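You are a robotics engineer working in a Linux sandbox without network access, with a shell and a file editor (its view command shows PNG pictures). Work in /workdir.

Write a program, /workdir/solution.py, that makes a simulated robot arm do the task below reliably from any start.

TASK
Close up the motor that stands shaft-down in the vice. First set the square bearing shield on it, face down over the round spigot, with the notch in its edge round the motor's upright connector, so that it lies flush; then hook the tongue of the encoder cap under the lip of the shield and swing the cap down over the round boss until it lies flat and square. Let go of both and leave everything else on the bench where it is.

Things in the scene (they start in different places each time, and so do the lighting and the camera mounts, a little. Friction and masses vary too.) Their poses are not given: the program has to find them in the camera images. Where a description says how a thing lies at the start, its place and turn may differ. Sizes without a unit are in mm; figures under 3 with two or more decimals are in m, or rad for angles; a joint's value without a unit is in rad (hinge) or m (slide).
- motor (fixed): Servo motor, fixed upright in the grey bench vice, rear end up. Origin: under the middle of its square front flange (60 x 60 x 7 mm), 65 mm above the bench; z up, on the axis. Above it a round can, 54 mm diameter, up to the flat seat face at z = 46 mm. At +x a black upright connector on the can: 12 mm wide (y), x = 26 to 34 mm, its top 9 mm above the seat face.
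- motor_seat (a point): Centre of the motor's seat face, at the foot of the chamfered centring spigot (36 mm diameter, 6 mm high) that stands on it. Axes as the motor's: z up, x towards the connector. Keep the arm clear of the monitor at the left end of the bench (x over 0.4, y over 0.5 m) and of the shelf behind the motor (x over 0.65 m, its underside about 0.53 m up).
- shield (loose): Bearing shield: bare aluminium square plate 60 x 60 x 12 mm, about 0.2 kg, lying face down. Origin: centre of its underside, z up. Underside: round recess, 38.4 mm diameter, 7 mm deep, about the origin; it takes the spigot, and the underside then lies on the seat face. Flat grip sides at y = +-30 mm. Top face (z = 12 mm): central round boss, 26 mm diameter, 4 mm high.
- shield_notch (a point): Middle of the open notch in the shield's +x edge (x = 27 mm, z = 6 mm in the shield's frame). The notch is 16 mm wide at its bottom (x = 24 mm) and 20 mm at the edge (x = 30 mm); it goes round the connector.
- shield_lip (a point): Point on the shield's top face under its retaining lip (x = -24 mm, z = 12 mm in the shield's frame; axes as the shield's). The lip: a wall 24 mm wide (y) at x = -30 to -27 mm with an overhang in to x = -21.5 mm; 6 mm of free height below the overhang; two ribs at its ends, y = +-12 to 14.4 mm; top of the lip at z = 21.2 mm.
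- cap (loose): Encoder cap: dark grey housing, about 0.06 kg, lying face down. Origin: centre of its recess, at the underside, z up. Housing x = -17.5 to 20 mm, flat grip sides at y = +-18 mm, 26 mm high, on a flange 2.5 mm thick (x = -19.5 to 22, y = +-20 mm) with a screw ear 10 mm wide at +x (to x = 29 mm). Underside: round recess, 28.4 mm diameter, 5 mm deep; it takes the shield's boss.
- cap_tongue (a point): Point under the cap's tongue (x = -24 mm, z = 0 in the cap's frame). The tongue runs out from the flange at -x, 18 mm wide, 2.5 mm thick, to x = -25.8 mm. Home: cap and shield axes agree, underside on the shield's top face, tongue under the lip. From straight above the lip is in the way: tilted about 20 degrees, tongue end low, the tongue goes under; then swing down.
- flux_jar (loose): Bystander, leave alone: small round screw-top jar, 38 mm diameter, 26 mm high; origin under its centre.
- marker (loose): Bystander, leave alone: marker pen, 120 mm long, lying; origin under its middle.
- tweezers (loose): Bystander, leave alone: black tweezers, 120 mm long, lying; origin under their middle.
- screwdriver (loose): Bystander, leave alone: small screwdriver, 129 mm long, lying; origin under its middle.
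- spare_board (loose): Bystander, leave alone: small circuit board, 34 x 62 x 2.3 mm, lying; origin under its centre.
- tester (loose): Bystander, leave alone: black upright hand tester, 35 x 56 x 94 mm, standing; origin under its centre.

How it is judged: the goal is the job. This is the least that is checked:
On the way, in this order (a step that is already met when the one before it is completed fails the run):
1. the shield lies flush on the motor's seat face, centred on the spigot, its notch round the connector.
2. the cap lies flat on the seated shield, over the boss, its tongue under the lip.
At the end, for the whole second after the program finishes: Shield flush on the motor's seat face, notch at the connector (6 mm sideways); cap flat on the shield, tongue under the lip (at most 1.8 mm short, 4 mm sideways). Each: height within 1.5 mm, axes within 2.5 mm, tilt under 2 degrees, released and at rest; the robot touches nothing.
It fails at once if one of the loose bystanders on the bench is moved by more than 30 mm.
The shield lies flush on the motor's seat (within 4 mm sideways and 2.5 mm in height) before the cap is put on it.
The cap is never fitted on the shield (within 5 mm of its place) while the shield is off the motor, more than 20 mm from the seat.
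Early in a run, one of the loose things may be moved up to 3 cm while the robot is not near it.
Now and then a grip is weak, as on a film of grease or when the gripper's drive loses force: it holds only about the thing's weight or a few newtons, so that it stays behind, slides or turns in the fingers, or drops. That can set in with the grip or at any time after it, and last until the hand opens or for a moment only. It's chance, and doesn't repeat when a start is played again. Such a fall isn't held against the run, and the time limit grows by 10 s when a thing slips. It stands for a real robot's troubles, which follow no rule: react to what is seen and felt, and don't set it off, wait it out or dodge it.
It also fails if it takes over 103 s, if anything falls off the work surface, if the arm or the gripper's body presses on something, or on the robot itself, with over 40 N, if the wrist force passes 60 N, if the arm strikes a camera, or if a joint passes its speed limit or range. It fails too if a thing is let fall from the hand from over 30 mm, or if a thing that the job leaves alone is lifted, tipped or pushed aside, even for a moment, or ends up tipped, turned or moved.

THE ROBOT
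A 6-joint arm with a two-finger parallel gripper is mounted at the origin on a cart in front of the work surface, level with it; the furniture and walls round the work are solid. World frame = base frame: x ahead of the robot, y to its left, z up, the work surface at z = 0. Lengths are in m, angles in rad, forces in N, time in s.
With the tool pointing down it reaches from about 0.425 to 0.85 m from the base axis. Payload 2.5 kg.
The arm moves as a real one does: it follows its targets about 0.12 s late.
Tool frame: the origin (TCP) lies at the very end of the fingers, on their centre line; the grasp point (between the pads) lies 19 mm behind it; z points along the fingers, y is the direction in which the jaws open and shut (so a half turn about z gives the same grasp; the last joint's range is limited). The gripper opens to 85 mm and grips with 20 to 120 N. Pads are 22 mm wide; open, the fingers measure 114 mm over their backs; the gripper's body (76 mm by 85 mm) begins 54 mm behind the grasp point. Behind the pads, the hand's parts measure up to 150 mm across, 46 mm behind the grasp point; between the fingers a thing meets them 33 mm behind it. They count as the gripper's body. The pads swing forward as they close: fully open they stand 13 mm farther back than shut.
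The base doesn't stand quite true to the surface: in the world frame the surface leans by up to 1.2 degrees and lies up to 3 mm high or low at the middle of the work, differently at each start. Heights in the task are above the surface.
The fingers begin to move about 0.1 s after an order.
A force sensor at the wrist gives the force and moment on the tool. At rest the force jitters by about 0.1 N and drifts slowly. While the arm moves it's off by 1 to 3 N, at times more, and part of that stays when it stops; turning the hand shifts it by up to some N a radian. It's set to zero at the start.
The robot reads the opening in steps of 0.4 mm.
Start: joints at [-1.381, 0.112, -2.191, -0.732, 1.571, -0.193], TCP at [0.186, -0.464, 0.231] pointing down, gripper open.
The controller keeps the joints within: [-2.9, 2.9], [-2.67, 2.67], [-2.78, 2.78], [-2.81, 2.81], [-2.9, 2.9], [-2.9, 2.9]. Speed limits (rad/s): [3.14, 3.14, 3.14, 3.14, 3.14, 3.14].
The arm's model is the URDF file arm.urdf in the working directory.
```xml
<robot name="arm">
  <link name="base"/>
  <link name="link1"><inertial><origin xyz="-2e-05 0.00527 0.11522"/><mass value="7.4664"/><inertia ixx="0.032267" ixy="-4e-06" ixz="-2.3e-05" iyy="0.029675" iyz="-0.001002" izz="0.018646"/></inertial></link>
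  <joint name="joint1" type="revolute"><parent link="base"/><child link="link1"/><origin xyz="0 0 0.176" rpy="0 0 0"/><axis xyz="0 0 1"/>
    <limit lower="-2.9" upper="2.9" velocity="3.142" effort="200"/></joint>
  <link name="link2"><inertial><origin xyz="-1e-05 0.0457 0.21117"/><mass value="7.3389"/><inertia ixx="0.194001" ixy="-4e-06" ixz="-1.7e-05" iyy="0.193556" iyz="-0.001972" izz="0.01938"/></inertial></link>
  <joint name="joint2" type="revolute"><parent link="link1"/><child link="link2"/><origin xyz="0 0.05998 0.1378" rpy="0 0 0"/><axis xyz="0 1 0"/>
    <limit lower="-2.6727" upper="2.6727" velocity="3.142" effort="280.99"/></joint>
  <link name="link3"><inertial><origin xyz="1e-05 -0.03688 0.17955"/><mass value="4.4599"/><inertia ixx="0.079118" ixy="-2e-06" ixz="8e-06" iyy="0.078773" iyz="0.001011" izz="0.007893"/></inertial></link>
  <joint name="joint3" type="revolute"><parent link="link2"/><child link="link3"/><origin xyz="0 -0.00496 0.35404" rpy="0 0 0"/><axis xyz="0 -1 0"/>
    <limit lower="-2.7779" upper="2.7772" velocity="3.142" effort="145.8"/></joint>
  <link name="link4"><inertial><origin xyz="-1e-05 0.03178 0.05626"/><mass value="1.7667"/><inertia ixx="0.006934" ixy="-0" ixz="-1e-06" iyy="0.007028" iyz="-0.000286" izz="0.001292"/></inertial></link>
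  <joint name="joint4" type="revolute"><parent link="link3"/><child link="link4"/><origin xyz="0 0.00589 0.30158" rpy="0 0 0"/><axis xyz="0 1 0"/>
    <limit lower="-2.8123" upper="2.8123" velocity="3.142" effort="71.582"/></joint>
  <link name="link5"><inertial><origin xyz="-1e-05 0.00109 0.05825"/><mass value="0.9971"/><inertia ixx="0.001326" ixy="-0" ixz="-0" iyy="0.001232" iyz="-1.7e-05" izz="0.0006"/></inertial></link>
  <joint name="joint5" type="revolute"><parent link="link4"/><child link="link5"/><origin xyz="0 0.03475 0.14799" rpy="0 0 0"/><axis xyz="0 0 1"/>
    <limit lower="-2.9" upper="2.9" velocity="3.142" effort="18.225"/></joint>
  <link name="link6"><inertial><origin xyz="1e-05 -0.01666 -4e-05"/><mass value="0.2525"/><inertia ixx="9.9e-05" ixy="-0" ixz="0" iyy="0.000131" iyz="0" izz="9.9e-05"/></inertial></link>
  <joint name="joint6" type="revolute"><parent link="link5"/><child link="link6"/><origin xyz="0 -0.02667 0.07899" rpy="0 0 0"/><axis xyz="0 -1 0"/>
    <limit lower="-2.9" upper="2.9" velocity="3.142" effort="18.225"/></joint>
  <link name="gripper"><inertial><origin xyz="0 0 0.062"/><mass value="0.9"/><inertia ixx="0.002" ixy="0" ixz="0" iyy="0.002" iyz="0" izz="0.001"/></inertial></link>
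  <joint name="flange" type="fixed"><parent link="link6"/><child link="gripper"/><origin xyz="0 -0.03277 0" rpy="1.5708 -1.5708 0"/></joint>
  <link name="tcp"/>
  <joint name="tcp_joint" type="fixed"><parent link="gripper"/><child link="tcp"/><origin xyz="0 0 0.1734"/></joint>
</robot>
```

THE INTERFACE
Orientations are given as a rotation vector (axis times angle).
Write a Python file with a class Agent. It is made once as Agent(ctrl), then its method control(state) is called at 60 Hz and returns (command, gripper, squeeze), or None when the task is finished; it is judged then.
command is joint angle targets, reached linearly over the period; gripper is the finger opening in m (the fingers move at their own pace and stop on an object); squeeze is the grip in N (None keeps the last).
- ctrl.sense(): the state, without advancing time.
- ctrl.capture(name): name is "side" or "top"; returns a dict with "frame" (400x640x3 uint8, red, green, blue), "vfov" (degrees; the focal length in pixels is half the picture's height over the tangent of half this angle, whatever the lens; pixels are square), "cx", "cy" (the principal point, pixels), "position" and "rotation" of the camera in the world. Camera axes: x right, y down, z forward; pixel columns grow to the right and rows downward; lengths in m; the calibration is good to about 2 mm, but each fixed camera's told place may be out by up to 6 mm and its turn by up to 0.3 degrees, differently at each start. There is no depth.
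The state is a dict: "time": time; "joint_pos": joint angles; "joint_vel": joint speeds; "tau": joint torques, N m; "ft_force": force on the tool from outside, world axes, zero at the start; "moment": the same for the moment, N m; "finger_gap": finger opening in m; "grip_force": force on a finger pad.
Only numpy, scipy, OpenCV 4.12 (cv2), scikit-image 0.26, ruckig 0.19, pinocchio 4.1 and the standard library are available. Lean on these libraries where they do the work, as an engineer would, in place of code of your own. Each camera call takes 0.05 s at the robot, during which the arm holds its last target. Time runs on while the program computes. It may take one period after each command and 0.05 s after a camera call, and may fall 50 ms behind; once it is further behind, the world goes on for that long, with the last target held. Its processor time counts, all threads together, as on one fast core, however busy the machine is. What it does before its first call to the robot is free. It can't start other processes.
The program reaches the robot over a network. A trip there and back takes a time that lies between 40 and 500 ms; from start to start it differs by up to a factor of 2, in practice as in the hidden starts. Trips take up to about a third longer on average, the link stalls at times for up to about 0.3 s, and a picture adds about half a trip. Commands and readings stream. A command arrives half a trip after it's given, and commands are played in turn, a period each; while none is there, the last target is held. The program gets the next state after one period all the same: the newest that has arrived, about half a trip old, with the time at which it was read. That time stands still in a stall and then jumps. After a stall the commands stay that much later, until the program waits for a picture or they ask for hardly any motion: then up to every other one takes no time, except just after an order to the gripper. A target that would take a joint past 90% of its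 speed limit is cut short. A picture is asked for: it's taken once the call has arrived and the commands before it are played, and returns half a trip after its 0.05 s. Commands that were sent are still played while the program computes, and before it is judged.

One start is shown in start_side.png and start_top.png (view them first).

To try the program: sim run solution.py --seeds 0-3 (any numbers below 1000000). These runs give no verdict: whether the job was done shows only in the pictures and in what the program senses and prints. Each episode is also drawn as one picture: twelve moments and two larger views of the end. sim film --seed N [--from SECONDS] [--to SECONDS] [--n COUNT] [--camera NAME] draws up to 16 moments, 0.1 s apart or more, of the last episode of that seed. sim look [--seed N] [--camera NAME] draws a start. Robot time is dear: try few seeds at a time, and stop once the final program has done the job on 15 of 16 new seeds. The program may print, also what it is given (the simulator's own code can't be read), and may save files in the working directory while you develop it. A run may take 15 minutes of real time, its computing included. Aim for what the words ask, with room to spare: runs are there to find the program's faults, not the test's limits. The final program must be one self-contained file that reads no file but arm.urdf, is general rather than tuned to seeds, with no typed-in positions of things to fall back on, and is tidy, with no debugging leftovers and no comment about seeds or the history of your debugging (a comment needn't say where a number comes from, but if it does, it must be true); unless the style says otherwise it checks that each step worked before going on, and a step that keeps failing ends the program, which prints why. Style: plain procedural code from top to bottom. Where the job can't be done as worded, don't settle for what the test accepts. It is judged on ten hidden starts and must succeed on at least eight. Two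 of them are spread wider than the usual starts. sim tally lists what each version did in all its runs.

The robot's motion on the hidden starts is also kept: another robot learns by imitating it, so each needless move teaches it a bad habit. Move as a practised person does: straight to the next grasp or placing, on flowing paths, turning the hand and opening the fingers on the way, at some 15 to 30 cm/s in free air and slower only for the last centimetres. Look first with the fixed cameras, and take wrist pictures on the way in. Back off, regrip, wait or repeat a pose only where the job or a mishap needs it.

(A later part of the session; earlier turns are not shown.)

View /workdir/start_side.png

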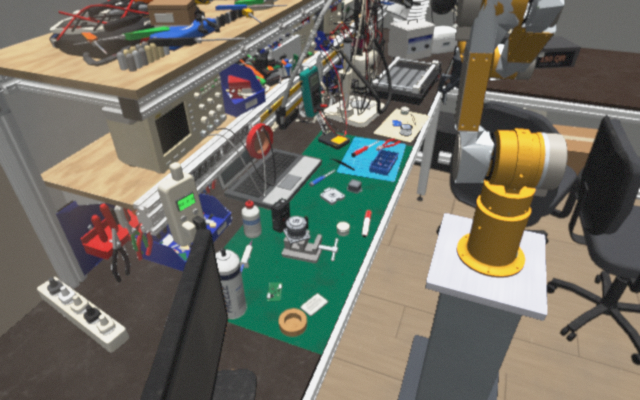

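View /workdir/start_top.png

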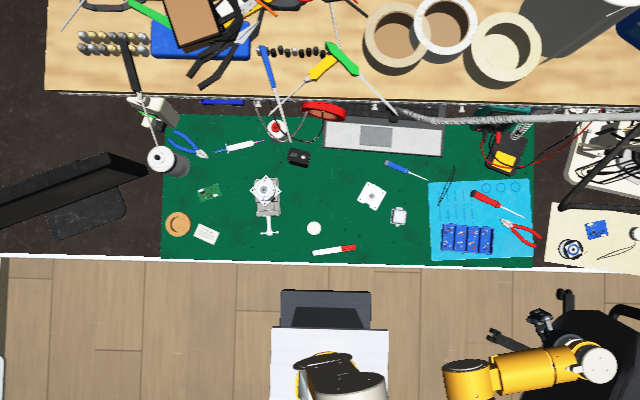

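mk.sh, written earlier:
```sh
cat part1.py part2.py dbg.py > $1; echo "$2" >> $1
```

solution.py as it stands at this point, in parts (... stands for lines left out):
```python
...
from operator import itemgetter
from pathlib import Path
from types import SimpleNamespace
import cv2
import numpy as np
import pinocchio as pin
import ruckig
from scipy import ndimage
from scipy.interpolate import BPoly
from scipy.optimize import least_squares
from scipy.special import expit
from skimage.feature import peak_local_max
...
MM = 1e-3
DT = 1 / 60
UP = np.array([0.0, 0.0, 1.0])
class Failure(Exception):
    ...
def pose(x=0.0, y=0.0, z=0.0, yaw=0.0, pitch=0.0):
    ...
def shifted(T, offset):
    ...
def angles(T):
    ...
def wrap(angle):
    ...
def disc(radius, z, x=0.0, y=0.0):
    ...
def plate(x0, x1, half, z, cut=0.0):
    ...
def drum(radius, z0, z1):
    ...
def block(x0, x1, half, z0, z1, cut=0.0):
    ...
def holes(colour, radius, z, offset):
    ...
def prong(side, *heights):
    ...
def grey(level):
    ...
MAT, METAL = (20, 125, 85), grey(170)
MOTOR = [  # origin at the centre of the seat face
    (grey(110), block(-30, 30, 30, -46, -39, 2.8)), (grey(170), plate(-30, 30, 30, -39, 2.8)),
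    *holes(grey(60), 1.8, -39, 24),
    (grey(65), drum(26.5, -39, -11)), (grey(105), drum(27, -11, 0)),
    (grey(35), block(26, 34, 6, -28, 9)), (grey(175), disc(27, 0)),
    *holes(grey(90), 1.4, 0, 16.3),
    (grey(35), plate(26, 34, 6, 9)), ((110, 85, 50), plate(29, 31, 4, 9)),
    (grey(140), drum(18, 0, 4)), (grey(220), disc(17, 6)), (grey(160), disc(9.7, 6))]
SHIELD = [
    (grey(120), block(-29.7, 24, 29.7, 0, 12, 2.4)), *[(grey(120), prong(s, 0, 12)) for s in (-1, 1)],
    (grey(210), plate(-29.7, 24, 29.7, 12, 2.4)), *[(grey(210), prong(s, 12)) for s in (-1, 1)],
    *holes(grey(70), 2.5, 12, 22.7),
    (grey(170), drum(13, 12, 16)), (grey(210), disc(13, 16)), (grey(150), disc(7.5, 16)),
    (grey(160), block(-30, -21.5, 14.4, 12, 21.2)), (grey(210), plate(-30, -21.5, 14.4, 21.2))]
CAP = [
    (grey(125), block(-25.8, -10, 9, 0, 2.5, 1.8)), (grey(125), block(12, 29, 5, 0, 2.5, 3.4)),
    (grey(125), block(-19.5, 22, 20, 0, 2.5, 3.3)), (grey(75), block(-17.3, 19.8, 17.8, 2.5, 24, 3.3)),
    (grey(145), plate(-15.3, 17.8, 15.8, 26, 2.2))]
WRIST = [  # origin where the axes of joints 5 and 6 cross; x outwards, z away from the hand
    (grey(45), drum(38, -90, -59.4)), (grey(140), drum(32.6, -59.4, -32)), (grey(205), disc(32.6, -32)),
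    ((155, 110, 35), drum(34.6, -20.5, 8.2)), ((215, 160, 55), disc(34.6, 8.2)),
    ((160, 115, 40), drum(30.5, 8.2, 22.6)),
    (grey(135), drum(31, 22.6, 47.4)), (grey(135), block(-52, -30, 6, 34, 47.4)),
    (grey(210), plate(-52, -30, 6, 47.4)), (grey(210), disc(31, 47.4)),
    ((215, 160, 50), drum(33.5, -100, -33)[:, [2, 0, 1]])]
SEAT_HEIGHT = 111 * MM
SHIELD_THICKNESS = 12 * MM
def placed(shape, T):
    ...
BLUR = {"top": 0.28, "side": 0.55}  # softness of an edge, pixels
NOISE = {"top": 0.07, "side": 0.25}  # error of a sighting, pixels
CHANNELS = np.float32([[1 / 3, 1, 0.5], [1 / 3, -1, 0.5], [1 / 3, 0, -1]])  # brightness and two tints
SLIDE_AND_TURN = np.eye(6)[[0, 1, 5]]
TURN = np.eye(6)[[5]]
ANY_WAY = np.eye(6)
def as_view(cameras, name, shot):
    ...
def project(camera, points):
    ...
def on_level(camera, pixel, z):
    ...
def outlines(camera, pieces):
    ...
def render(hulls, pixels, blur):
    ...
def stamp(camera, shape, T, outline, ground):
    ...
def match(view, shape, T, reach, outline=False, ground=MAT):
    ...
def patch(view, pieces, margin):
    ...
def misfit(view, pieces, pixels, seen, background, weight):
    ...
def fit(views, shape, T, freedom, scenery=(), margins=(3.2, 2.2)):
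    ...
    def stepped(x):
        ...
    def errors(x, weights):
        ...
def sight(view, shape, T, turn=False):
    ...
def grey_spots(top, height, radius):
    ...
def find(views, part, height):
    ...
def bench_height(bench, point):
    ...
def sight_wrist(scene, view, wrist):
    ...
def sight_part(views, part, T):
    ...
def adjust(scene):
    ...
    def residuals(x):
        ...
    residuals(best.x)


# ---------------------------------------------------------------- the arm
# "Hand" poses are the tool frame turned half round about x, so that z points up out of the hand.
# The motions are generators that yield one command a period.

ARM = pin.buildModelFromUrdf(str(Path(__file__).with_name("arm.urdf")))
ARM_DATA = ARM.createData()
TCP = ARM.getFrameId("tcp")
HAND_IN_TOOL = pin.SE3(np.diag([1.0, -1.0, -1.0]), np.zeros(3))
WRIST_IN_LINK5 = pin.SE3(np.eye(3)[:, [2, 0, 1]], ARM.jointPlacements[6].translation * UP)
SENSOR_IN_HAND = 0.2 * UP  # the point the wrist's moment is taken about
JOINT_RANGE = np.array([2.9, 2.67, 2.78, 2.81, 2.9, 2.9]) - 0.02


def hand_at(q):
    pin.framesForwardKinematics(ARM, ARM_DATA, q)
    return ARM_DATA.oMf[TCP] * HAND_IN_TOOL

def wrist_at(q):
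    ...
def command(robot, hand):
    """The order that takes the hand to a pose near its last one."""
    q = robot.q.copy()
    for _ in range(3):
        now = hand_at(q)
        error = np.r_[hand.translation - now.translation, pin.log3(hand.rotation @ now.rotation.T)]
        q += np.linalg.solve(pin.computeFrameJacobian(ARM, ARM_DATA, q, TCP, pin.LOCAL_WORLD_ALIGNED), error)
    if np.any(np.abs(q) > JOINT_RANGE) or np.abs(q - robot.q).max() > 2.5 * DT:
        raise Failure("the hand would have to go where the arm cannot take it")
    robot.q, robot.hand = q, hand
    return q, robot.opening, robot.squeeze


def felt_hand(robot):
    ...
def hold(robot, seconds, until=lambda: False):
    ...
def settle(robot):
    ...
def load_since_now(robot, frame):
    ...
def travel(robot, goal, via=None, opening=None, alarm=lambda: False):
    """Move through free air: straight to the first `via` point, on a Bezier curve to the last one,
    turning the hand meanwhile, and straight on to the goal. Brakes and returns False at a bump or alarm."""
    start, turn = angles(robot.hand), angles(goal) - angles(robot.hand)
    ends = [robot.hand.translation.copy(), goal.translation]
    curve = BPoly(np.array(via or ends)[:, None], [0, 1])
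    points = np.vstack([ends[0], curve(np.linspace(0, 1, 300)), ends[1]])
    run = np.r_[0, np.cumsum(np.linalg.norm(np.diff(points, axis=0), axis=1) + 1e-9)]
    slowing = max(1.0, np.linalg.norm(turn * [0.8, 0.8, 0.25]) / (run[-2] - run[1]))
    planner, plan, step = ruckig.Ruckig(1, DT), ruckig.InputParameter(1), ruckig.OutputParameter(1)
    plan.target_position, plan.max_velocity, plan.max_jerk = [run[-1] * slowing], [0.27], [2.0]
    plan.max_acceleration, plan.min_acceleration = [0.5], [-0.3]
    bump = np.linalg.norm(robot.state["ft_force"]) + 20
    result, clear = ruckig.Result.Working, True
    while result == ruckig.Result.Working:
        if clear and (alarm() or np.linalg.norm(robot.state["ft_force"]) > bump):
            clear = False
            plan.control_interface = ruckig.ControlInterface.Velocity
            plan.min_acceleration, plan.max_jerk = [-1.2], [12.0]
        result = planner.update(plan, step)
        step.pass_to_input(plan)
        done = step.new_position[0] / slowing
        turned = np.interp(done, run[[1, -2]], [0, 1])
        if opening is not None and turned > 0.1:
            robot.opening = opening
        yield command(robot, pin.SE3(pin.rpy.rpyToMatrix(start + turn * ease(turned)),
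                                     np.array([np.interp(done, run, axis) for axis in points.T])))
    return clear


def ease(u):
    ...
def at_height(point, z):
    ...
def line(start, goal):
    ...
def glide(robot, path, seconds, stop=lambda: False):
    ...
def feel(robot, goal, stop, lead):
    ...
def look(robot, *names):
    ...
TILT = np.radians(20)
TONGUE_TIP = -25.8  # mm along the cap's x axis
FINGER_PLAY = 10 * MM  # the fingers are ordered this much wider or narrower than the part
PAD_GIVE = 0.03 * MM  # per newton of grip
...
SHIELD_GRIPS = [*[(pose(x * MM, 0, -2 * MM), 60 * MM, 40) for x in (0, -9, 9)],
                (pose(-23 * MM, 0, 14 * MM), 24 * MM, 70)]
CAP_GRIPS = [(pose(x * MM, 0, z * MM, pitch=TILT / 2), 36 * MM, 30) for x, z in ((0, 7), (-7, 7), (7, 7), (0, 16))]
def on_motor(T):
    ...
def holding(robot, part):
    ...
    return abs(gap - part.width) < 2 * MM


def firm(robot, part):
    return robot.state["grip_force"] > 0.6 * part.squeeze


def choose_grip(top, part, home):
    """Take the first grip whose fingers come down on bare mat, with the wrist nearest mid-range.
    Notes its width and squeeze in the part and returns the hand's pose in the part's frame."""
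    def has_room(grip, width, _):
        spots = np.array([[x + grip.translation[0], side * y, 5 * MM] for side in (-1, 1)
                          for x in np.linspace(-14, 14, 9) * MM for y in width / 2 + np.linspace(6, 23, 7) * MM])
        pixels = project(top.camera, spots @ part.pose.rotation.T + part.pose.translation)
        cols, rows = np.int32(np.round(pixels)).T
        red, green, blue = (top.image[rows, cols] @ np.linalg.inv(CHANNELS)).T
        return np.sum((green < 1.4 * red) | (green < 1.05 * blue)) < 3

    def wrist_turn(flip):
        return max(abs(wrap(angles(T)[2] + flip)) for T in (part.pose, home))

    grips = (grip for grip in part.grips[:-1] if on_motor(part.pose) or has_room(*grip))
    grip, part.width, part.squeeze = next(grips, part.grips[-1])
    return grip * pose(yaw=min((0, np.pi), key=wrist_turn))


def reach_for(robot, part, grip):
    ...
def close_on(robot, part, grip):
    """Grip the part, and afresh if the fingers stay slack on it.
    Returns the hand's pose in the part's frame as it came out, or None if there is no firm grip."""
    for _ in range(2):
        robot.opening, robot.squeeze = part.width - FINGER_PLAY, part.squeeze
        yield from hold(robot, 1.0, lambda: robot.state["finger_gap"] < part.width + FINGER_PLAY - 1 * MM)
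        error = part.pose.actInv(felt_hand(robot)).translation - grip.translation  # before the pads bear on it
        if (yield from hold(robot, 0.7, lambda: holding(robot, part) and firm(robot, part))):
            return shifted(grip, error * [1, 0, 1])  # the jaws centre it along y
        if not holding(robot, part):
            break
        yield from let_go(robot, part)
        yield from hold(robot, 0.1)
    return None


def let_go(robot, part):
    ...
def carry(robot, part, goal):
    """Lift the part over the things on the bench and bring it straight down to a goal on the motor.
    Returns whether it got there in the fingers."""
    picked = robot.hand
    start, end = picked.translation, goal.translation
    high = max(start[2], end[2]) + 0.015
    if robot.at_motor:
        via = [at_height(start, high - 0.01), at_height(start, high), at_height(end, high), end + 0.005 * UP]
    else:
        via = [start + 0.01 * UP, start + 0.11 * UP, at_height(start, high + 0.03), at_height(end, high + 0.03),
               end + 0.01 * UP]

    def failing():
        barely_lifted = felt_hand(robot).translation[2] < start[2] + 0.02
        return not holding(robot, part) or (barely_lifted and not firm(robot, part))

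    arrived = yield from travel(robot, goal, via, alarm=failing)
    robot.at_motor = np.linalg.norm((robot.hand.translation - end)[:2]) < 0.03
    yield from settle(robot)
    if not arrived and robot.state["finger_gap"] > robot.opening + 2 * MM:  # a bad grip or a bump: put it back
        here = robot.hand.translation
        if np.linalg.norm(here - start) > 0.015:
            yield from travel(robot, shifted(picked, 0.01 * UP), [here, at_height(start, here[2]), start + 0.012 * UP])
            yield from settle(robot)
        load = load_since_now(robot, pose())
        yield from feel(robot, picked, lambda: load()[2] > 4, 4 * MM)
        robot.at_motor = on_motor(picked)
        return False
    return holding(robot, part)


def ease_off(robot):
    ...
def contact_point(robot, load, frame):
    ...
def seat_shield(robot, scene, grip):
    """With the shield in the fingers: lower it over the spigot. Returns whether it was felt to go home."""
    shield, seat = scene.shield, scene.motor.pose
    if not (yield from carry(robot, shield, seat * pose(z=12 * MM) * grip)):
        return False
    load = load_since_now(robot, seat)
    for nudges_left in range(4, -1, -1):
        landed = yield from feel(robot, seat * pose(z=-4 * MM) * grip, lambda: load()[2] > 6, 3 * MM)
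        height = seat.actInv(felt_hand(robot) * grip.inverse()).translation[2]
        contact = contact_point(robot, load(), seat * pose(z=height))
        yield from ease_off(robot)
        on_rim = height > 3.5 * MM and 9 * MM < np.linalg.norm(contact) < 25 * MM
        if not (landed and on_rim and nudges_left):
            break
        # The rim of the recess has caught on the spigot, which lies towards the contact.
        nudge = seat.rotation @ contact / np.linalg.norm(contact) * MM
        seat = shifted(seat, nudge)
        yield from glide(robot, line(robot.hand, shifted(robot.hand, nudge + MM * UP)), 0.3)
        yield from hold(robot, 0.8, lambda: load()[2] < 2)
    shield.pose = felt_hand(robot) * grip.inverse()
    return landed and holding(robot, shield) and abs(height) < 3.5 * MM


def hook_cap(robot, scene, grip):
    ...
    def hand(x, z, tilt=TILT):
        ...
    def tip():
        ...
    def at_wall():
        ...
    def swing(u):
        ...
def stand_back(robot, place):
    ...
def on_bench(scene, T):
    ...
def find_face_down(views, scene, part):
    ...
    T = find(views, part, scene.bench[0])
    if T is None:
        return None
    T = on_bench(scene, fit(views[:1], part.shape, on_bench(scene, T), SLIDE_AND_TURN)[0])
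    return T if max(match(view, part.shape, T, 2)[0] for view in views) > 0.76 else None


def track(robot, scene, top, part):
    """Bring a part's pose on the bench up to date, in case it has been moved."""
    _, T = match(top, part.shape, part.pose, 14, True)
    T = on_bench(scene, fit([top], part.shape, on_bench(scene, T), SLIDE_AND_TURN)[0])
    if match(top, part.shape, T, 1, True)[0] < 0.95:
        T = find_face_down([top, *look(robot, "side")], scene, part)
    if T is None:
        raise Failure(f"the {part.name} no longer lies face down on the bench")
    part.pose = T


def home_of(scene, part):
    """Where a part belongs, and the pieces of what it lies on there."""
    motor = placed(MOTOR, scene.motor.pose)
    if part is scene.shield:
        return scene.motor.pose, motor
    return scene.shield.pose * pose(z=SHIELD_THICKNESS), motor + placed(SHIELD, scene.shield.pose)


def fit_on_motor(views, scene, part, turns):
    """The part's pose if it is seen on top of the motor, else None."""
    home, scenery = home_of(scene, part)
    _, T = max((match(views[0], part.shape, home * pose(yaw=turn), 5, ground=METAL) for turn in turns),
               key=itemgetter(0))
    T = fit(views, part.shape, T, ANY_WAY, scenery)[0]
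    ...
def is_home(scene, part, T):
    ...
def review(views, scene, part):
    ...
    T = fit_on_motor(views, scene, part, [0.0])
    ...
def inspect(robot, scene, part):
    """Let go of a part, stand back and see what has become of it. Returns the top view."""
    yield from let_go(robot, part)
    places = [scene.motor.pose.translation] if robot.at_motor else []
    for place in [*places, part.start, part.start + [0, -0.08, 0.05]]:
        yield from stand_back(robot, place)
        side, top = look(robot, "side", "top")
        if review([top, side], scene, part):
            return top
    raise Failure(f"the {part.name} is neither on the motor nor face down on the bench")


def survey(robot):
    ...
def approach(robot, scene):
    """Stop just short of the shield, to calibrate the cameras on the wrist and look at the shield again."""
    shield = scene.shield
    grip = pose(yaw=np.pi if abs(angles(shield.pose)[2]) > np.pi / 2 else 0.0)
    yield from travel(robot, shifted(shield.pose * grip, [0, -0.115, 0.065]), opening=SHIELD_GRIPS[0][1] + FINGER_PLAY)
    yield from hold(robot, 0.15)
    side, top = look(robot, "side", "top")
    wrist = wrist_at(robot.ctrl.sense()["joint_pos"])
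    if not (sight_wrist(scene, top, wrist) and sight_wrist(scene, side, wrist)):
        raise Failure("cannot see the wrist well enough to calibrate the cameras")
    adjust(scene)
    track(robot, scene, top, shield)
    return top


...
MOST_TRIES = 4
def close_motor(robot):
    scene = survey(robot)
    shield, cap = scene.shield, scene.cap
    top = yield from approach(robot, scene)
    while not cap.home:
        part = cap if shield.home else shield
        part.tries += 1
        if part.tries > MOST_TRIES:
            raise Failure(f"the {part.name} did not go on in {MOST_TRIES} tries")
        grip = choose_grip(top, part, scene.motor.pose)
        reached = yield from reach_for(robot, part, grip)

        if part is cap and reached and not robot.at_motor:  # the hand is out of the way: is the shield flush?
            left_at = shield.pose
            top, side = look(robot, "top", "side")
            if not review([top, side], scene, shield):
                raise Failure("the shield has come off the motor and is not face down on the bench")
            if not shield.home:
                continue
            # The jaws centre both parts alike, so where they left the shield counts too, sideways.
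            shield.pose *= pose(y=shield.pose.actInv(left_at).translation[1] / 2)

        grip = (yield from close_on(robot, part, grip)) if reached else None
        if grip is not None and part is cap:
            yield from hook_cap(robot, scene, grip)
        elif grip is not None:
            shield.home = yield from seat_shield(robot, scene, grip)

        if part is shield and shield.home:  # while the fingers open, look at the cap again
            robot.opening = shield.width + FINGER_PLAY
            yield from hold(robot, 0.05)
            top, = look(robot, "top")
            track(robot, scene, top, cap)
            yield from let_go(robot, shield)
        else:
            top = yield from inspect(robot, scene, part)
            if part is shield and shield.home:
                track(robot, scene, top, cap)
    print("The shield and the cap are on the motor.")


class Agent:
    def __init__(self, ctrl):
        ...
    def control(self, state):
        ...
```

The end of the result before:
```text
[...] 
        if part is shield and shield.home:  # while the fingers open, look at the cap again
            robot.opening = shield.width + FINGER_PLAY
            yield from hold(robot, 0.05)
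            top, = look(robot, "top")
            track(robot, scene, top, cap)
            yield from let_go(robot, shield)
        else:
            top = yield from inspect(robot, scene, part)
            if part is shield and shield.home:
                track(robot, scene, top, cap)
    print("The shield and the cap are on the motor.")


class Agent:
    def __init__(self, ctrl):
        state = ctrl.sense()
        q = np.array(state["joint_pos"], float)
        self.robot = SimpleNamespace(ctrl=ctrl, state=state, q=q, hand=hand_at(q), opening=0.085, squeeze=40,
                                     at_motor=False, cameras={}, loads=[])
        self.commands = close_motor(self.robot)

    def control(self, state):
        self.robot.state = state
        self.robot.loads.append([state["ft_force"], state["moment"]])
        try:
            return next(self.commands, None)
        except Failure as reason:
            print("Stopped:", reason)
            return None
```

```bash
cd /workdir; python3 - <<'E'
s=open('part2.py').read()
a='ARM = pin.buildModelFromUrdf(str(Path(__file__).with_name("arm.urdf")))'
assert a in s
s=s.replace(a,'URDF = Path("arm.urdf") if Path("arm.urdf").exists() else Path(__file__).with_name("arm.urdf")\nARM = pin.buildModelFromUrdf(str(URDF))')
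open('part2.py','w').write(s)
E
sh mk.sh dev.py ""; sh mk.sh devB.py "INJECT={'shield last':1}";sh mk.sh devC.py "INJECT={'shield':pose(-.0035,.0015)}"; sim run dev.py --seeds 9; sim run devB.py --seeds 13;  sim run devC.py --seeds 14
```

```text
seed 9: ran (28.82 s, 1.62 s of it while the program computed)
  peaks (forces smoothed over 0.04 s; joint_speed as a share of its limit): {'wrist_N': 10.07, 'joint_speed': 0.42}
  printed:
    wrist 0.87
    side 0.95 side 0.9 side 0.95 wrist 0.85
    wrist 0.87
    4.12 adjusted [array([487.8, 258. , 108.2]), array([ 510.5, -151.8,    0.3]), array([513. , -71.9,  -0.3])] [-0.001  0.002 -0.008] 2.1
    track shield 0.99 [-13.4  19.8  -0.2]
    clutter 38 clutter 37 clutter 31 6.76 shield gripped [-0.325 -0.279  0.578] 69 0.022320000000000003
    9.75 shield carried True 69 0.02196
    12.12 shield landed True [-0.723  0.418  0.948] [ 0.671 -0.863  6.235 -0.319 -0.168  0.016] [-19.669 -21.291   0.   ]
    track cap 0.99 [ 0.  0. -0.]
    clutter 0 check shield [0.83 0.91] [ 0.4  0.9 -0.6] [ 0.  -0.8 -0.9]
    hand-based [-1.049  0.577  0.791]
    16.46 cap gripped [-0.129  0.02   0.061] 25 0.03528
    19.23 cap carried True 33 0.03528
    20.19 cap touched True 0.75 [-0.891 -0.096  2.203]
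    22.02 cap wall False [-26.136  -0.009   1.535] [-0.4   -0.093  0.093]
    24.04 cap swung False [-26.186   0.573   2.905] [-0.562 -0.409  0.684]
    24.66 cap home [-26.193   0.487   1.135] [ 0.434 -0.281  5.316]
    check cap [0.92 0.83] [ 0.9  1.9 -0.9] [-0.  -0.4 -1.1]
    The shield and the cap are on the motor.
    /workdir/data/r_427335_20120.pkl
seed 9 drawn, picture: /workdir/pics/film_34_9.png
1 run
seed 13: ran (28.71 s, 1.37 s of it while the program computed)
  peaks (forces smoothed over 0.04 s; joint_speed as a share of its limit): {'wrist_N': 9.37, 'joint_speed': 0.37}
  printed:
    wrist 0.86
    side 0.95 side 0.87 side 0.93 wrist 0.83
    wrist 0.9
    3.98 adjusted [array([534.9, 202.7, 112.2]), array([ 521.2, -179.7,   -0.8]), array([564.2, -23.8,   0.2])] [0.    0.003 0.005] 1.5
    track shield 0.98 [0.1 0.  0. ]
    clutter 0 6.48 shield gripped [-0.37  -0.304  0.547] 63 0.02304
    9.52 shield carried True 69 0.0216
    12.17 shield landed True [-0.935 -0.135  0.43 ] [ 1.352  0.344  6.231  0.047 -0.277  0.006] [-25.836  -4.409   0.   ]
    track cap 0.99 [ 14.3 -20.1  -0.1]
    clutter 0 check shield [0.85 0.87] [-0.2 -0.1  0.5] [ 0.1 -0.1  0.1]
    hand-based [-1.364 -0.148  0.288]
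    16.23 cap gripped [-0.157  0.137  0.129] 24 0.03528
    18.79 cap carried True 33 0.03528
    19.73 cap touched True 0.79 [-0.374 -0.213  2.029]
    21.51 cap wall False [-26.153  -0.026   1.564] [-0.254 -0.207  0.571]
    23.55 cap swung False [-26.691   0.528   3.091] [0.198 0.108 0.449]
    24.52 cap home [-26.271  -0.028   1.048] [1.037 0.396 5.238]
    check cap [0.84 0.91] [-0.1 -0.3  0.7] [-2.1 -0.1 -0.8]
    The shield and the cap are on the motor.
    /workdir/data/r_453579_20188.pkl
seed 13 drawn, picture: /workdir/pics/film_35_13.png
1 run
seed 14: ran (16.95 s, 1.62 s of it while the program computed)
  peaks (forces smoothed over 0.04 s; joint_speed as a share of its limit): {'wrist_N': 9.96, 'joint_speed': 0.38}
  printed:
    wrist 0.83
    side 0.93 side 0.87 side 0.92 wrist 0.83
    wrist 0.87
    4.18 adjusted [array([496. , 176.3, 109.6]), array([ 479.9, -160.1,    0.7]), array([548.4,  -9.6,  -0.4])] [-0.    -0.003 -0.006] 1.0
    track shield 0.99 [-0.1 -0.   0. ]
    clutter 0 6.85 shield gripped [-0.539  0.06   0.633] 46 0.05868
    9.64 shield carried True 46 0.05868
    11.15 shield landed True [-0.68   0.622  6.017] [ 1.004 -1.077  6.639 -0.306 -0.301 -0.004] [ 14.488 -13.657   0.   ]
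    12.25 shield landed True [-0.562  0.489  5.911] [ 0.627 -0.953  6.18  -0.302 -0.28  -0.011] [ 24.498 -18.059   0.   ]
    check shield [0.86 0.86] [-0.5 -0.1 -0.3] [ 1.1 -0.2 -1.8]
    Stopped: the cap no longer lies face down on the bench
    /workdir/data/r_397490_20229.pkl
seed 14 drawn, picture: /workdir/pics/film_36_14.png
1 run
```

```bash
cd /workdir; python3 - <<'E'
def rep(a,b):
    global s
    assert a in s,a
    s=s.replace(a,b)
def cut(a,b,new):
    global s
    i=s.index(a); j=s.index(b,i); s=s[:i]+new+s[j:]
s=open('part2.py').read()
cut('def track(','def home_of','''def track(robot, scene, top, part):
    """Bring a part's pose on the bench up to date, in case it has been moved. If it isn't
    plain to see, stand back and search. Returns the top view it was seen in."""
    _, T = match(top, part.shape, part.pose, 14, True)
    T = on_bench(scene, fit([top], part.shape, on_bench(scene, T), SLIDE_AND_TURN)[0])
    print('track', part.name, round(match(top, part.shape, T, 1, True)[0], 2), ((T.translation - part.pose.translation)*1000).round(1))  #DBG
    if match(top, part.shape, T, 1, True)[0] < 0.94:
        yield from stand_back(robot, part.start + [0, -0.03, 0])
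        side, top = look(robot, "side", "top")
        T = find_face_down([top, side], scene, part)
    if T is None:
        raise Failure(f"the {part.name} no longer lies face down on the bench")
    part.pose = T
    return top


''')
rep('''    track(robot, scene, top, shield)
    return top
''','''    return (yield from track(robot, scene, top, shield))
''')
cut("        if part is shield and shield.home:  # while",'    print("The shield and','''        if part is shield and shield.home:  # the picture for the cap is taken while the fingers open
            robot.opening = shield.width + FINGER_PLAY
            yield from hold(robot, 0.05)
            top, = look(robot, "top")
            yield from let_go(robot, shield)
        else:
            top = yield from inspect(robot, scene, part)
        if part is shield and shield.home:
            top = yield from track(robot, scene, top, cap)
''')
rep("on_rim = height > 3.5 * MM and 9 * MM < np.linalg.norm(contact) < 25 * MM","on_rim = 3.5 * MM < height < 8 * MM and np.linalg.norm(contact) > 9 * MM")
open('part2.py','w').write(s)
E
sh mk.sh dev.py ""; sh mk.sh devC.py "INJECT={'shield':pose(yaw=.22)}"; sim run devC.py --seeds 14; sim run dev.py --seeds 100-105 | grep -v 'wrist 0\|drawn\|pkl'
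```

```text
seed 14: ran (36.76 s, 1.88 s of it while the program computed)
  peaks (forces smoothed over 0.04 s; joint_speed as a share of its limit): {'wrist_N': 22.98, 'joint_speed': 0.46}
  printed:
    wrist 0.83
    side 0.93 side 0.87 side 0.92 wrist 0.83
    wrist 0.87
    4.09 adjusted [array([496. , 176.3, 109.6]), array([ 479.9, -160.1,    0.6]), array([548.4,  -9.6,  -0.5])] [-0.    -0.003 -0.006] 1.0
    track shield 0.99 [-0.1 -0.   0. ]
    clutter 0 6.75 shield gripped [-0.59   0.046  0.666] 46 0.05868
    9.52 shield carried True 46 0.05868
    10.48 shield landed True [-0.39   0.612  8.77 ] [ 0.958 -1.818  6.401 -0.407 -0.331 -0.033] [21.22  -7.036  0.   ]
    check shield [0.38 0.76] [-3.9  4.4  0.4] [-0.3 -6.8  3.8]
    check shield [0.83 0.83] [-2.2  0.8  3.4] [-2.6 -8.9 11.3]
    15.65 shield gripped [-0.554 -0.117  0.665] 45 0.05868
    17.89 shield carried True 45 0.05868
    20.31 shield landed True [-0.448  0.182  0.745] [ 2.423 -3.205  6.906 -0.579 -0.527 -0.011] [5.974 8.377 0.   ]
    track cap 0.99 [-14.8   4.7   0. ]
    clutter 0 check shield [0.84 0.85] [-0.4  0.7 -0.6] [ 1.3  0.1 -0.3]
    hand-based [-0.448  0.182  0.745]
    24.38 cap gripped [-0.237  0.166  0.108] 33 0.03528
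    26.93 cap carried True 33 0.03528
    28.28 cap touched True -0.83 [-0.852  0.03   2.026]
    30.07 cap wall False [-26.159  -0.003  -0.032] [-0.497  0.268  0.28 ]
    32.07 cap swung False [-26.114   0.593   1.008] [-0.606 -0.131  0.344]
    32.62 cap home [-26.131   0.593  -0.218] [ 0.182 -0.787  5.093]
    check cap [0.86 0.81] [ 1.7  2.  -0.2] [ 2.4 -1.  -1. ]
    The shield and the cap are on the motor.
    /workdir/data/r_397490_20324.pkl
seed 14 drawn, picture: /workdir/pics/film_37_14.png
1 run
seed 100: ran (28.07 s, 1.32 s of it while the program computed)
  peaks (forces smoothed over 0.04 s; joint_speed as a share of its limit): {'wrist_N': 14.48, 'joint_speed': 0.31}
  printed:
    4.08 adjusted [array([544.1, 232.7, 110.1]), array([489.5, -10. ,   0.3]), array([ 517.3, -178.5,    1.1])] [ 0.    -0.001 -0.005] 1.4
    track shield 0.99 [-0. -0.  0.]
    clutter 0 6.67 shield gripped [-0.564 -0.36   0.572] 46 0.05868
    9.12 shield carried True 46 0.05868
    11.49 shield landed True [-1.108  0.25   0.856] [ 0.514 -0.132  6.577 -0.214 -0.227  0.021] [ 18.021 -28.454   0.   ]
    track cap 0.99 [-19.1   7.9  -0. ]
    clutter 0 check shield [0.85 0.89] [-0.6  0.4 -0.1] [ 0.8 -0.7 -0.3]
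    hand-based [-1.348  0.314  0.816]
    15.76 cap gripped [0.01  0.236 0.129] 32 0.03528
    18.73 cap carried True 32 0.03528
    19.59 cap touched True 1.01 [-0.339  0.043  2.06 ]
    21.31 cap wall False [-26.157   0.01    1.771] [0.093 0.097 0.043]
    23.32 cap swung False [-26.503   0.015   3.503] [-0.367  0.095  0.284]
    24.02 cap home [-26.385   0.33    1.314] [ 0.713 -0.302  5.374]
    check cap [0.88 0.91] [-0.4  0.6 -0.3] [-0.3 -0.4 -0.4]
    The shield and the cap are on the motor.
seed 101: ran (31.13 s, 2.03 s of it while the program computed)
  peaks (forces smoothed over 0.04 s; joint_speed as a share of its limit): {'wrist_N': 9.96, 'joint_speed': 0.33}
  printed:
    4.97 adjusted [array([508.6, 160.8, 108.5]), array([537.7,  -0.2,  -2.3]), array([ 473.8, -219.9,   -1.9])] [-0.002  0.    -0.002] 0.9
    track shield 0.98 [-23.8 -16.3   0. ]
    clutter 7 clutter 9 clutter 5 7.72 shield gripped [-0.461 -0.406  0.538] 69 0.02376
    10.23 shield carried True 69 0.022680000000000002
    13.02 shield landed True [-0.559  0.093 -0.719] [ 2.235 -2.075  6.218 -0.35  -0.497 -0.021] [-20.797  15.307   0.   ]
    track cap 0.99 [-0. -0.  0.]
    clutter 0 check shield [0.85 0.89] [-0.   0.8  0.1] [ 1.9  1.2 -1.4]
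    hand-based [-0.956  0.15  -0.887]
    17.52 cap gripped [-0.223  0.202  0.136] 26 0.03528
    20.46 cap carried True 33 0.03528
    22.28 cap touched True -2.28 [0.031 0.021 2.074]
    24.10 cap wall False [-26.085  -0.01   -1.567] [0.706 0.487 0.366]
    26.11 cap swung False [-26.593   0.197  -0.232] [-0.015  0.329  0.014]
    26.73 cap home [-26.419   0.249  -1.262] [ 0.521 -0.522  5.554]
    check cap [0.85 0.91] [0.5 1.1 0.2] [-0.1  1.3  0.4]
    The shield and the cap are on the motor.
seed 102: ran (28.87 s, 1.63 s of it while the program computed)
  peaks (forces smoothed over 0.04 s; joint_speed as a share of its limit): {'wrist_N': 28.72, 'joint_speed': 0.38}
  printed:
    4.39 adjusted [array([507.5, 197.4, 111.6]), array([ 465.8, -156.3,   -2.7]), array([540.3, -81.6,  -2. ])] [-0.001 -0.     0.009] 1.4
    track shield 0.99 [-21.3  -5.   -0. ]
    clutter 0 7.05 shield gripped [-0.676  0.184  0.686] 44 0.05868
    9.90 shield carried True 46 0.05868
    12.41 shield landed True [-0.603  0.19   1.24 ] [ 2.811 -0.324  6.211 -0.203 -0.59   0.009] [  4.235 -22.336   0.   ]
    track cap 0.99 [-0. -0. -0.]
    clutter 0 check shield [0.79 0.88] [-0.7  0.5 -0.2] [-0.1  0.5 -0.6]
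    hand-based [-0.75   0.212  1.205]
    16.58 cap gripped [-0.076  0.254  0.141] 33 0.03528
    19.17 cap carried True 33 0.03528
    20.27 cap touched True 0.09 [ 0.195 -0.169  2.012]
    22.13 cap wall False [-26.07    0.017   0.782] [ 0.531 -0.4    0.415]
    24.13 cap swung False [-26.626  -0.002   2.36 ] [0.427 0.046 0.341]
    24.72 cap home [-26.337   0.12    0.957] [ 1.212 -0.122  5.29 ]
    check cap [0.84 0.88] [-0.4  0.9 -0.8] [-1.  -0.3 -1.2]
    The shield and the cap are on the motor.
seed 103: ran (30.76 s, 1.55 s of it while the program computed)
  peaks (forces smoothed over 0.04 s; joint_speed as a share of its limit): {'wrist_N': 22.64, 'joint_speed': 0.27}
  printed:
    4.27 adjusted [array([498.3, 260.5, 109.3]), array([522.5, -69.3,  -2.5]), array([ 555.4, -190.3,   -2.8])] [-0.002 -0.     0.002] 1.4
    track shield 0.99 [0. 0. 0.]
    clutter 1 7.08 shield gripped [-0.541 -0.4    0.654] 46 0.05868
    9.94 shield carried True 46 0.05868
    12.57 shield landed True [-0.601  0.394  0.157] [ 3.328 -2.277  7.641 -0.308 -0.673 -0.01 ] [ 0.846 18.876  0.   ]
    track cap 0.99 [16.  20.9  0. ]
    clutter 0 check shield [0.88 0.9 ] [-0.3  0.4 -0.2] [ 1.   0.2 -0.1]
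    hand-based [-0.705  0.439  0.085]
    17.12 cap gripped [-0.122  0.023  0.087] 33 0.03528
    20.45 cap carried True 33 0.03528
    21.98 cap touched True -1.38 [ 0.343 -0.669  2.077]
    23.81 cap wall False [-26.082   0.01   -0.671] [ 0.382 -0.488  0.059]
    25.79 cap swung False [-26.269   0.518   0.821] [ 0.107 -0.376  0.67 ]
    26.43 cap home [-26.267   0.467  -0.565] [ 0.827 -1.07   5.204]
    check cap [0.91 0.86] [ 0.2  1.4 -0.5] [ 1.3  0.9 -0.3]
    The shield and the cap are on the motor.
seed 104: ran (27.82 s, 1.56 s of it while the program computed)
  peaks (forces smoothed over 0.04 s; joint_speed as a share of its limit): {'wrist_N': 21.92, 'joint_speed': 0.42}
  printed:
    4.17 adjusted [array([489.7, 229.6, 111.7]), array([ 510. , -194.9,   -2.7]), array([556.2,  -8.1,  -1.4])] [-0.001 -0.004  0.008] 1.1
    track shield 0.99 [-0.  0.  0.]
    clutter 0 6.75 shield gripped [-0.505  0.116  0.653] 46 0.05868
    9.78 shield carried True 46 0.05868
    11.91 shield landed True [-0.53   0.042  1.467] [ 4.865 -0.763  7.714  0.153 -0.98  -0.039] [ 1.15  39.403  0.   ]
    track cap 0.99 [ -7.3 -20.8  -0.1]
    clutter 0 check shield [0.84 0.87] [-1.1 -0.1 -0.1] [-0.  -0.3 -0.1]
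    hand-based [-0.683  0.036  1.409]
    15.77 cap gripped [-0.203  0.171  0.132] 33 0.03528
    18.33 cap carried True 33 0.03528
    19.21 cap touched True 0.8 [-0.195  0.089  2.197]
    20.97 cap wall False [-26.071  -0.108   1.497] [0.107 0.461 0.361]
    22.96 cap swung False [-26.736   0.266   3.257] [0.006 0.239 0.664]
    23.75 cap home [-26.343  -0.072   1.215] [0.254 0.488 5.117]
    check cap [0.84 0.89] [-0.7  0.2  0.1] [-1.9 -0.7 -0.8]
    The shield and the cap are on the motor.
seed 105: ran (29.11 s, 1.38 s of it while the program computed)
  peaks (forces smoothed over 0.04 s; joint_speed as a share of its limit): {'wrist_N': 9.35, 'joint_speed': 0.45}
  printed:
    3.85 adjusted [array([481.7, 237.2, 112.6]), array([ 535., -160.,    2.]), array([500.7, -33.7,   1.9])] [ 0.002 -0.001 -0.001] 1.1
    track shield 0.98 [-0.  0.  0.]
    clutter 0 6.38 shield gripped [-0.436 -0.298  0.641] 47 0.05868
    9.32 shield carried True 47 0.05868
    12.15 shield landed True [-0.717 -0.031  0.182] [ 1.294 -1.7    6.009 -0.352 -0.307  0.049] [ 7.7   -2.419  0.   ]
    track cap 0.99 [ -3.8 -16.2   0. ]
    clutter 0 check shield [0.78 0.91] [ 0.7  1.1 -0.1] [ 1.3 -0.6 -0.9]
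    hand-based [-0.896 -0.026 -0.205]
    16.32 cap gripped [-0.072  0.063  0.046] 25 0.03528
    18.93 cap carried True 34 0.03528
    20.12 cap touched True -0.27 [-0.158  0.111  2.129]
    21.93 cap wall False [-25.965   0.007   0.451] [0.26  0.425 0.222]
    23.93 cap swung False [-26.597   0.293   1.727] [0.234 0.374 0.27 ]
    24.78 cap home [-26.353   0.135   0.368] [1.098 0.075 5.279]
    check cap [0.88 0.89] [-0.7  2.3 -0.7] [ 0.8 -0.2 -0.9]
    The shield and the cap are on the motor.
6 run
```

```bash
cd /workdir; cat part1.py part2.py | grep -v '#DBG' > solution.py
cat > dry.py <<'E'
from solution import *
import solution as S
rng=np.random.default_rng(0); N=SimpleNamespace; bad=0; vmax=0; ext=[]
for k in range(150):
    q=np.array([-1.381,0.112,-2.191,-0.732,1.571,-0.193]); z=np.zeros(3)
    r=N(q=q,hand=hand_at(q),opening=.085,squeeze=40,at_motor=False,loads=[[z,z]]*100,state=dict(joint_pos=q,ft_force=z,finger_gap=.085,grip_force=0))
    full=k%2
    Y=lambda c,w: rng.uniform(-np.pi,np.pi) if full else c+rng.uniform(-w,w)
    m=N(pose=pose(rng.uniform(.41,.61),rng.uniform(.1,.35),.111,np.radians(rng.uniform(150,270))))
    sh=N(name='s',grips=SHIELD_GRIPS,pose=pose(rng.uniform(.41,.62),rng.uniform(-.3,.05),0,Y(3.5,1.3))); c=N(name='c',grips=CAP_GRIPS,pose=pose(rng.uniform(.41,.62),rng.uniform(-.3,.05),0,Y(3.5,1.3)))
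    sc=N(motor=m,shield=sh,cap=c); top=N(camera=N(pose=pose(.5,0,1.5,0,np.pi),focal=100,centre=np.array([300,200])),image=np.tile(np.float32(MAT)@CHANNELS,(400,640,1)))
    cur=[sh]
    def job():
        g=pose(yaw=np.pi if abs(angles(sh.pose)[2])>np.pi/2 else 0.)
        yield from travel(r,shifted(sh.pose*g,[0,-.115,.065]))
        for p in (sh,c):
            cur[0]=p; g=choose_grip(top,p,m.pose); yield from reach_for(r,p,g); g=yield from close_on(r,p,g)
            yield from (seat_shield if p is sh else hook_cap)(r,sc,g); yield from let_go(r,p); sh.pose=m.pose
        yield from stand_back(r,m.pose.translation)
    Q=[]
    try:
        for q,o,f in job():
            w=getattr(cur[0],'width',0); Q.append(q); r.state=dict(joint_pos=q,ft_force=z,finger_gap=max(o,w-.001),grip_force=f*(o<w))
    except Failure as e: bad+=1; print(k,e,Q[-1].round(2),(Q[-1]-Q[-2]).round(3)*60,cur[0].name,r.hand.translation.round(2))
    vmax=max(vmax,abs(np.diff(Q,axis=0)).max()*60); ext.append(abs(np.array(Q)).max(0))
print(bad,vmax,np.max(ext,0))
E
OMP_NUM_THREADS=1 python3 dry.py
cat solution.py > devA.py; cat >> devA.py <<'E'
def close_motor(robot):
    yield from hold(robot,.1)
    a=-.45; H=lambda r:pose(r*np.cos(a),r*np.sin(a),.05,a,-TILT/2)
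    yield from travel(robot,H(.48))
    for r in np.arange(.46,.385,-.01):
        yield from travel(robot,H(r)); yield from hold(robot,.45)
        e=robot.state['joint_pos']-robot.q; print(round(r,2),robot.q.round(2),(e*1000).round(1),robot.state['tau'].round(1))
        if abs(e).max()>.004: return
E
sim run devA.py --seeds 0
```

```text
59 the hand would have to go where the arm cannot take it [-0.71  0.69 -2.29 -1.41  1.57 -2.86] [ 0.06  0.06 -0.06 -0.12  0.   -1.2 ] s [ 0.44 -0.25  0.06]
65 the hand would have to go where the arm cannot take it [-0.16  0.56 -2.15 -0.97  1.62 -2.87] [-0.06  0.18  0.   -0.12 -0.12 -0.84] c [0.51 0.03 0.08]
67 the hand would have to go where the arm cannot take it [-0.52  0.52 -2.29 -1.07  1.62 -2.88] [-0.24  0.48  0.06 -0.36 -0.06 -0.54] c [ 0.45 -0.14  0.07]
73 the hand would have to go where the arm cannot take it [-0.62  0.62 -1.99 -0.87  1.62 -2.88] [-0.18  0.48  0.42 -0.   -0.12 -0.6 ] c [ 0.5  -0.23  0.08]
75 the hand would have to go where the arm cannot take it [-0.24  0.4  -2.35 -1.04  1.61 -2.87] [-0.12  0.24  0.18  0.06 -0.18 -1.2 ] c [ 0.46 -0.    0.1 ]
87 the hand would have to go where the arm cannot take it [-0.46  0.83 -1.82 -1.08  1.57 -2.87] [ 0.06  0.   -0.06 -0.06  0.   -0.96] s [ 0.61 -0.19  0.05]
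97 the hand would have to go where the arm cannot take it [ 0.26  0.34 -2.31 -1.07  1.57  2.88] [ 0.3   0.   -0.06 -0.12  0.    1.14] s [0.45 0.22 0.15]
105 the hand would have to go where the arm cannot take it [-0.37  0.52 -2.4  -1.18  1.62 -2.87] [-0.12  0.54  0.   -0.42 -0.06 -0.48] c [ 0.44 -0.06  0.06]
112 the hand would have to go where the arm cannot take it [-0.14  0.65 -2.65 -1.83  1.53  0.38] [ 0.   -2.04  0.06  2.46  0.18 -0.18] c [0.43 0.02 0.09]
9 2.452788235268093 [1.38099863 1.17667724 2.68128331 2.32669164 1.74532353 2.87795028]
seed 0: ran (11.43 s)
  peaks (forces smoothed over 0.04 s; joint_speed as a share of its limit): {'wrist_N': 0.64, 'joint_speed': 0.37}
  printed:
    0.46 [-0.68  0.93 -2.55 -2.07  1.61 -0.23] [ 0.1 -0.2  0.3  0.  -0.1  0.1] [ -3.1 -29.   -2.4  -7.2   0.4  -0.4]
    0.45 [-0.69  0.95 -2.58 -2.12  1.61 -0.23] [ 0.  -0.   0.2  0.  -0.  -0. ] [ -3.  -29.   -3.3  -7.2   0.4  -0.3]
    0.44 [-0.69  0.97 -2.61 -2.18  1.61 -0.24] [ 0.  -0.1  0.2  0.   0.  -0. ] [ -3.  -28.7  -4.3  -7.2   0.4  -0.3]
    0.43 [-0.7   1.   -2.64 -2.23  1.61 -0.24] [-0.  -0.1  0.2  0.   0.   0. ] [ -3.  -28.4  -5.3  -7.2   0.4  -0.4]
    0.42 [-0.7   1.03 -2.67 -2.3   1.61 -0.25] [ 0.  -0.1  0.2  0.   0.  -0. ] [ -2.9 -28.2  -6.4  -7.2   0.4  -0.3]
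    0.41 [-0.71  1.06 -2.7  -2.36  1.62 -0.26] [-0.  -0.1  0.2  0.   0.   0. ] [ -2.9 -28.1  -7.5  -7.2   0.4  -0.4]
    0.4 [-0.72  1.11 -2.73 -2.44  1.62 -0.27] [ 0.  -0.1  0.2  0.  -0.   0. ] [ -2.9 -28.   -8.7  -7.3   0.4  -0.4]
    Stopped: the hand would have to go where the arm cannot take it
seed 0 drawn, picture: /workdir/pics/film_44_0.png
1 run
```

```bash
cd /workdir; python3 - <<'E'
def rep(a,b):
    global s
    assert a in s,a
    s=s.replace(a,b)
s=open('part2.py').read()
rep('''    def wrist_turn(flip):
        return max(abs(wrap(angles(T)[2] + flip)) for T in (part.pose, home))

''','')
rep("return grip * pose(yaw=min((0, np.pi), key=wrist_turn))","return grip * easier_way_round(part.pose, home)")
rep('''def choose_grip(''','''def easier_way_round(*places):
    """No turn or a half turn of the hand, whichever keeps the last joint nearer mid-range at these poses."""
    def last_joint(T, turn):
        x, y, _ = T.translation
        first_joint = np.arctan2(y, x) - np.arcsin(ARM_OFFSET / np.hypot(x, y))
        return first_joint - wrap(angles(T)[2] + turn)

    return pose(yaw=min((0, np.pi), key=lambda turn: max(abs(last_joint(T, turn)) for T in places)))


def choose_grip(''')
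rep("bare mat, with the wrist nearest mid-range.\n    Notes","bare mat.\n    Notes")
rep("JOINT_RANGE =","ARM_OFFSET = 0.096  # sideways, from the base's axis to the plane the wrist moves in\nJOINT_RANGE =")
rep('''    grip = pose(yaw=np.pi if abs(angles(shield.pose)[2]) > np.pi / 2 else 0.0)
    yield from travel(robot, shifted(shield.pose * grip, [0, -0.115, 0.065]), opening=SHIELD_GRIPS[0][1] + FINGER_PLAY)
''','''    beside = shifted(shield.pose, [0, -0.115, 0.065])
    yield from travel(robot, beside * easier_way_round(beside, scene.motor.pose),
                      opening=SHIELD_GRIPS[0][1] + FINGER_PLAY)
''')
rep('''    plan.target_position, plan.max_velocity, plan.max_jerk = [run[-1] * slowing], [0.27], [2.0]
''','''    speed = np.interp(np.hypot(*points.T[:2]).min(), [0.40, 0.47], [0.17, 0.27])  # near the base the joints race
    plan.target_position, plan.max_velocity, plan.max_jerk = [run[-1] * slowing], [speed], [2.0]
''')
rep("> 2.5 * DT","> 2.8 * DT")
rep('''        grip = choose_grip(top, part, scene.motor.pose)
''','''        if part.tries > 1:
            print(f"Trying the {part.name} again, from the {'motor' if on_motor(part.pose) else 'bench'}.")
        grip = choose_grip(top, part, scene.motor.pose)
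''')
rep('''            break
        yield from let_go(robot, part)
''','''            break
        print(f"The grip on the {part.name} is slack.")
        yield from let_go(robot, part)
''')
rep('''    if not arrived and robot.state["finger_gap"] > robot.opening + 2 * MM:  # a bad grip or a bump: put it back
''','''    if not arrived:
        print(f"The {part.name} slipped or met something, {(felt_hand(robot).translation - start)[2]:.2f} m up.")
    if not arrived and robot.state["finger_gap"] > robot.opening + 2 * MM:  # still in the fingers: put it back
''')
rep('''print(f"The {part.name} slipped or met something, {(felt_hand(robot).translation - start)[2]:.2f} m up.")''','''print(f"The {part.name} slipped or met something on the way.")''')
open('part2.py','w').write(s)
s=open('dry.py').read()
rep("g=pose(yaw=np.pi if abs(angles(sh.pose)[2])>np.pi/2 else 0.)","g=easier_way_round(shifted(sh.pose,[0,-.115,.065]),m.pose)")
open('dry.py','w').write(s)
E
cat part1.py part2.py | grep -v '#DBG' > solution.py; OMP_NUM_THREADS=1 python3 dry.py
cat > prof.py <<'E'
import pickle,glob,os,sys
from solution import *
P,L,Mk=pickle.load(open(sorted(glob.glob('data/r_*'),key=os.path.getmtime)[-2],'rb'))
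t=np.array([s['time'] for s,r in L]); X=np.array([hand_at(s['joint_pos']).translation for s,r in L]); t,i=np.unique(t,return_index=True); X=X[i]
v=np.linalg.norm(X[3:]-X[:-3],axis=1)/(t[3:]-t[:-3])
im=np.full((800,1500,3),255,np.uint8)
cv2.polylines(im,[np.int32(np.c_[700-X[:,1]*1500,380-X[:,2]*1500])],False,(200,0,0))
cv2.polylines(im,[np.int32(np.c_[t[3:]*50,780-v*1000])],False,(0,0,200))
for k in range(30): cv2.putText(im,str(k),(k*50,798),0,.4,(0,0,0))
for k in (.1,.2,.3): cv2.line(im,(0,int(780-k*1000)),(1500,int(780-k*1000)),(200,200,200))
cv2.imwrite('t.png',im)
E
python3 prof.py
```

View /workdir/t.png

```text
59 the hand would have to go where the arm cannot take it [-0.71  0.69 -2.29 -1.41  1.57 -2.86] [ 0.06  0.06 -0.06 -0.12  0.   -1.2 ] s [ 0.44 -0.25  0.06]
73 the hand would have to go where the arm cannot take it [-0.62  0.62 -1.99 -0.87  1.62 -2.87] [-0.18  0.48  0.42 -0.   -0.06 -0.6 ] c [ 0.5  -0.23  0.08]
75 the hand would have to go where the arm cannot take it [ 0.2   0.12 -2.44 -1.03  1.56 -2.88] [-0.42 -0.3   0.06  0.6   0.06 -0.42] c [0.42 0.18 0.19]
87 the hand would have to go where the arm cannot take it [ 0.07  0.34 -2.33 -1.09  1.57  2.88] [ 0.3   0.06 -0.12 -0.12  0.    0.78] s [0.47 0.13 0.15]
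105 the hand would have to go where the arm cannot take it [-0.37  0.52 -2.4  -1.18  1.62 -2.87] [-0.12  0.54  0.   -0.42 -0.06 -0.48] c [ 0.44 -0.06  0.06]
145 the hand would have to go where the arm cannot take it [-0.85  0.5  -2.46 -1.39  1.57 -2.88] [ 0.18  0.24  0.   -0.18  0.   -0.72] s [ 0.37 -0.28  0.1 ]
6 2.26879785385119 [1.38099906 1.17667724 2.68124699 2.32669164 1.74532353 2.87918345]
```

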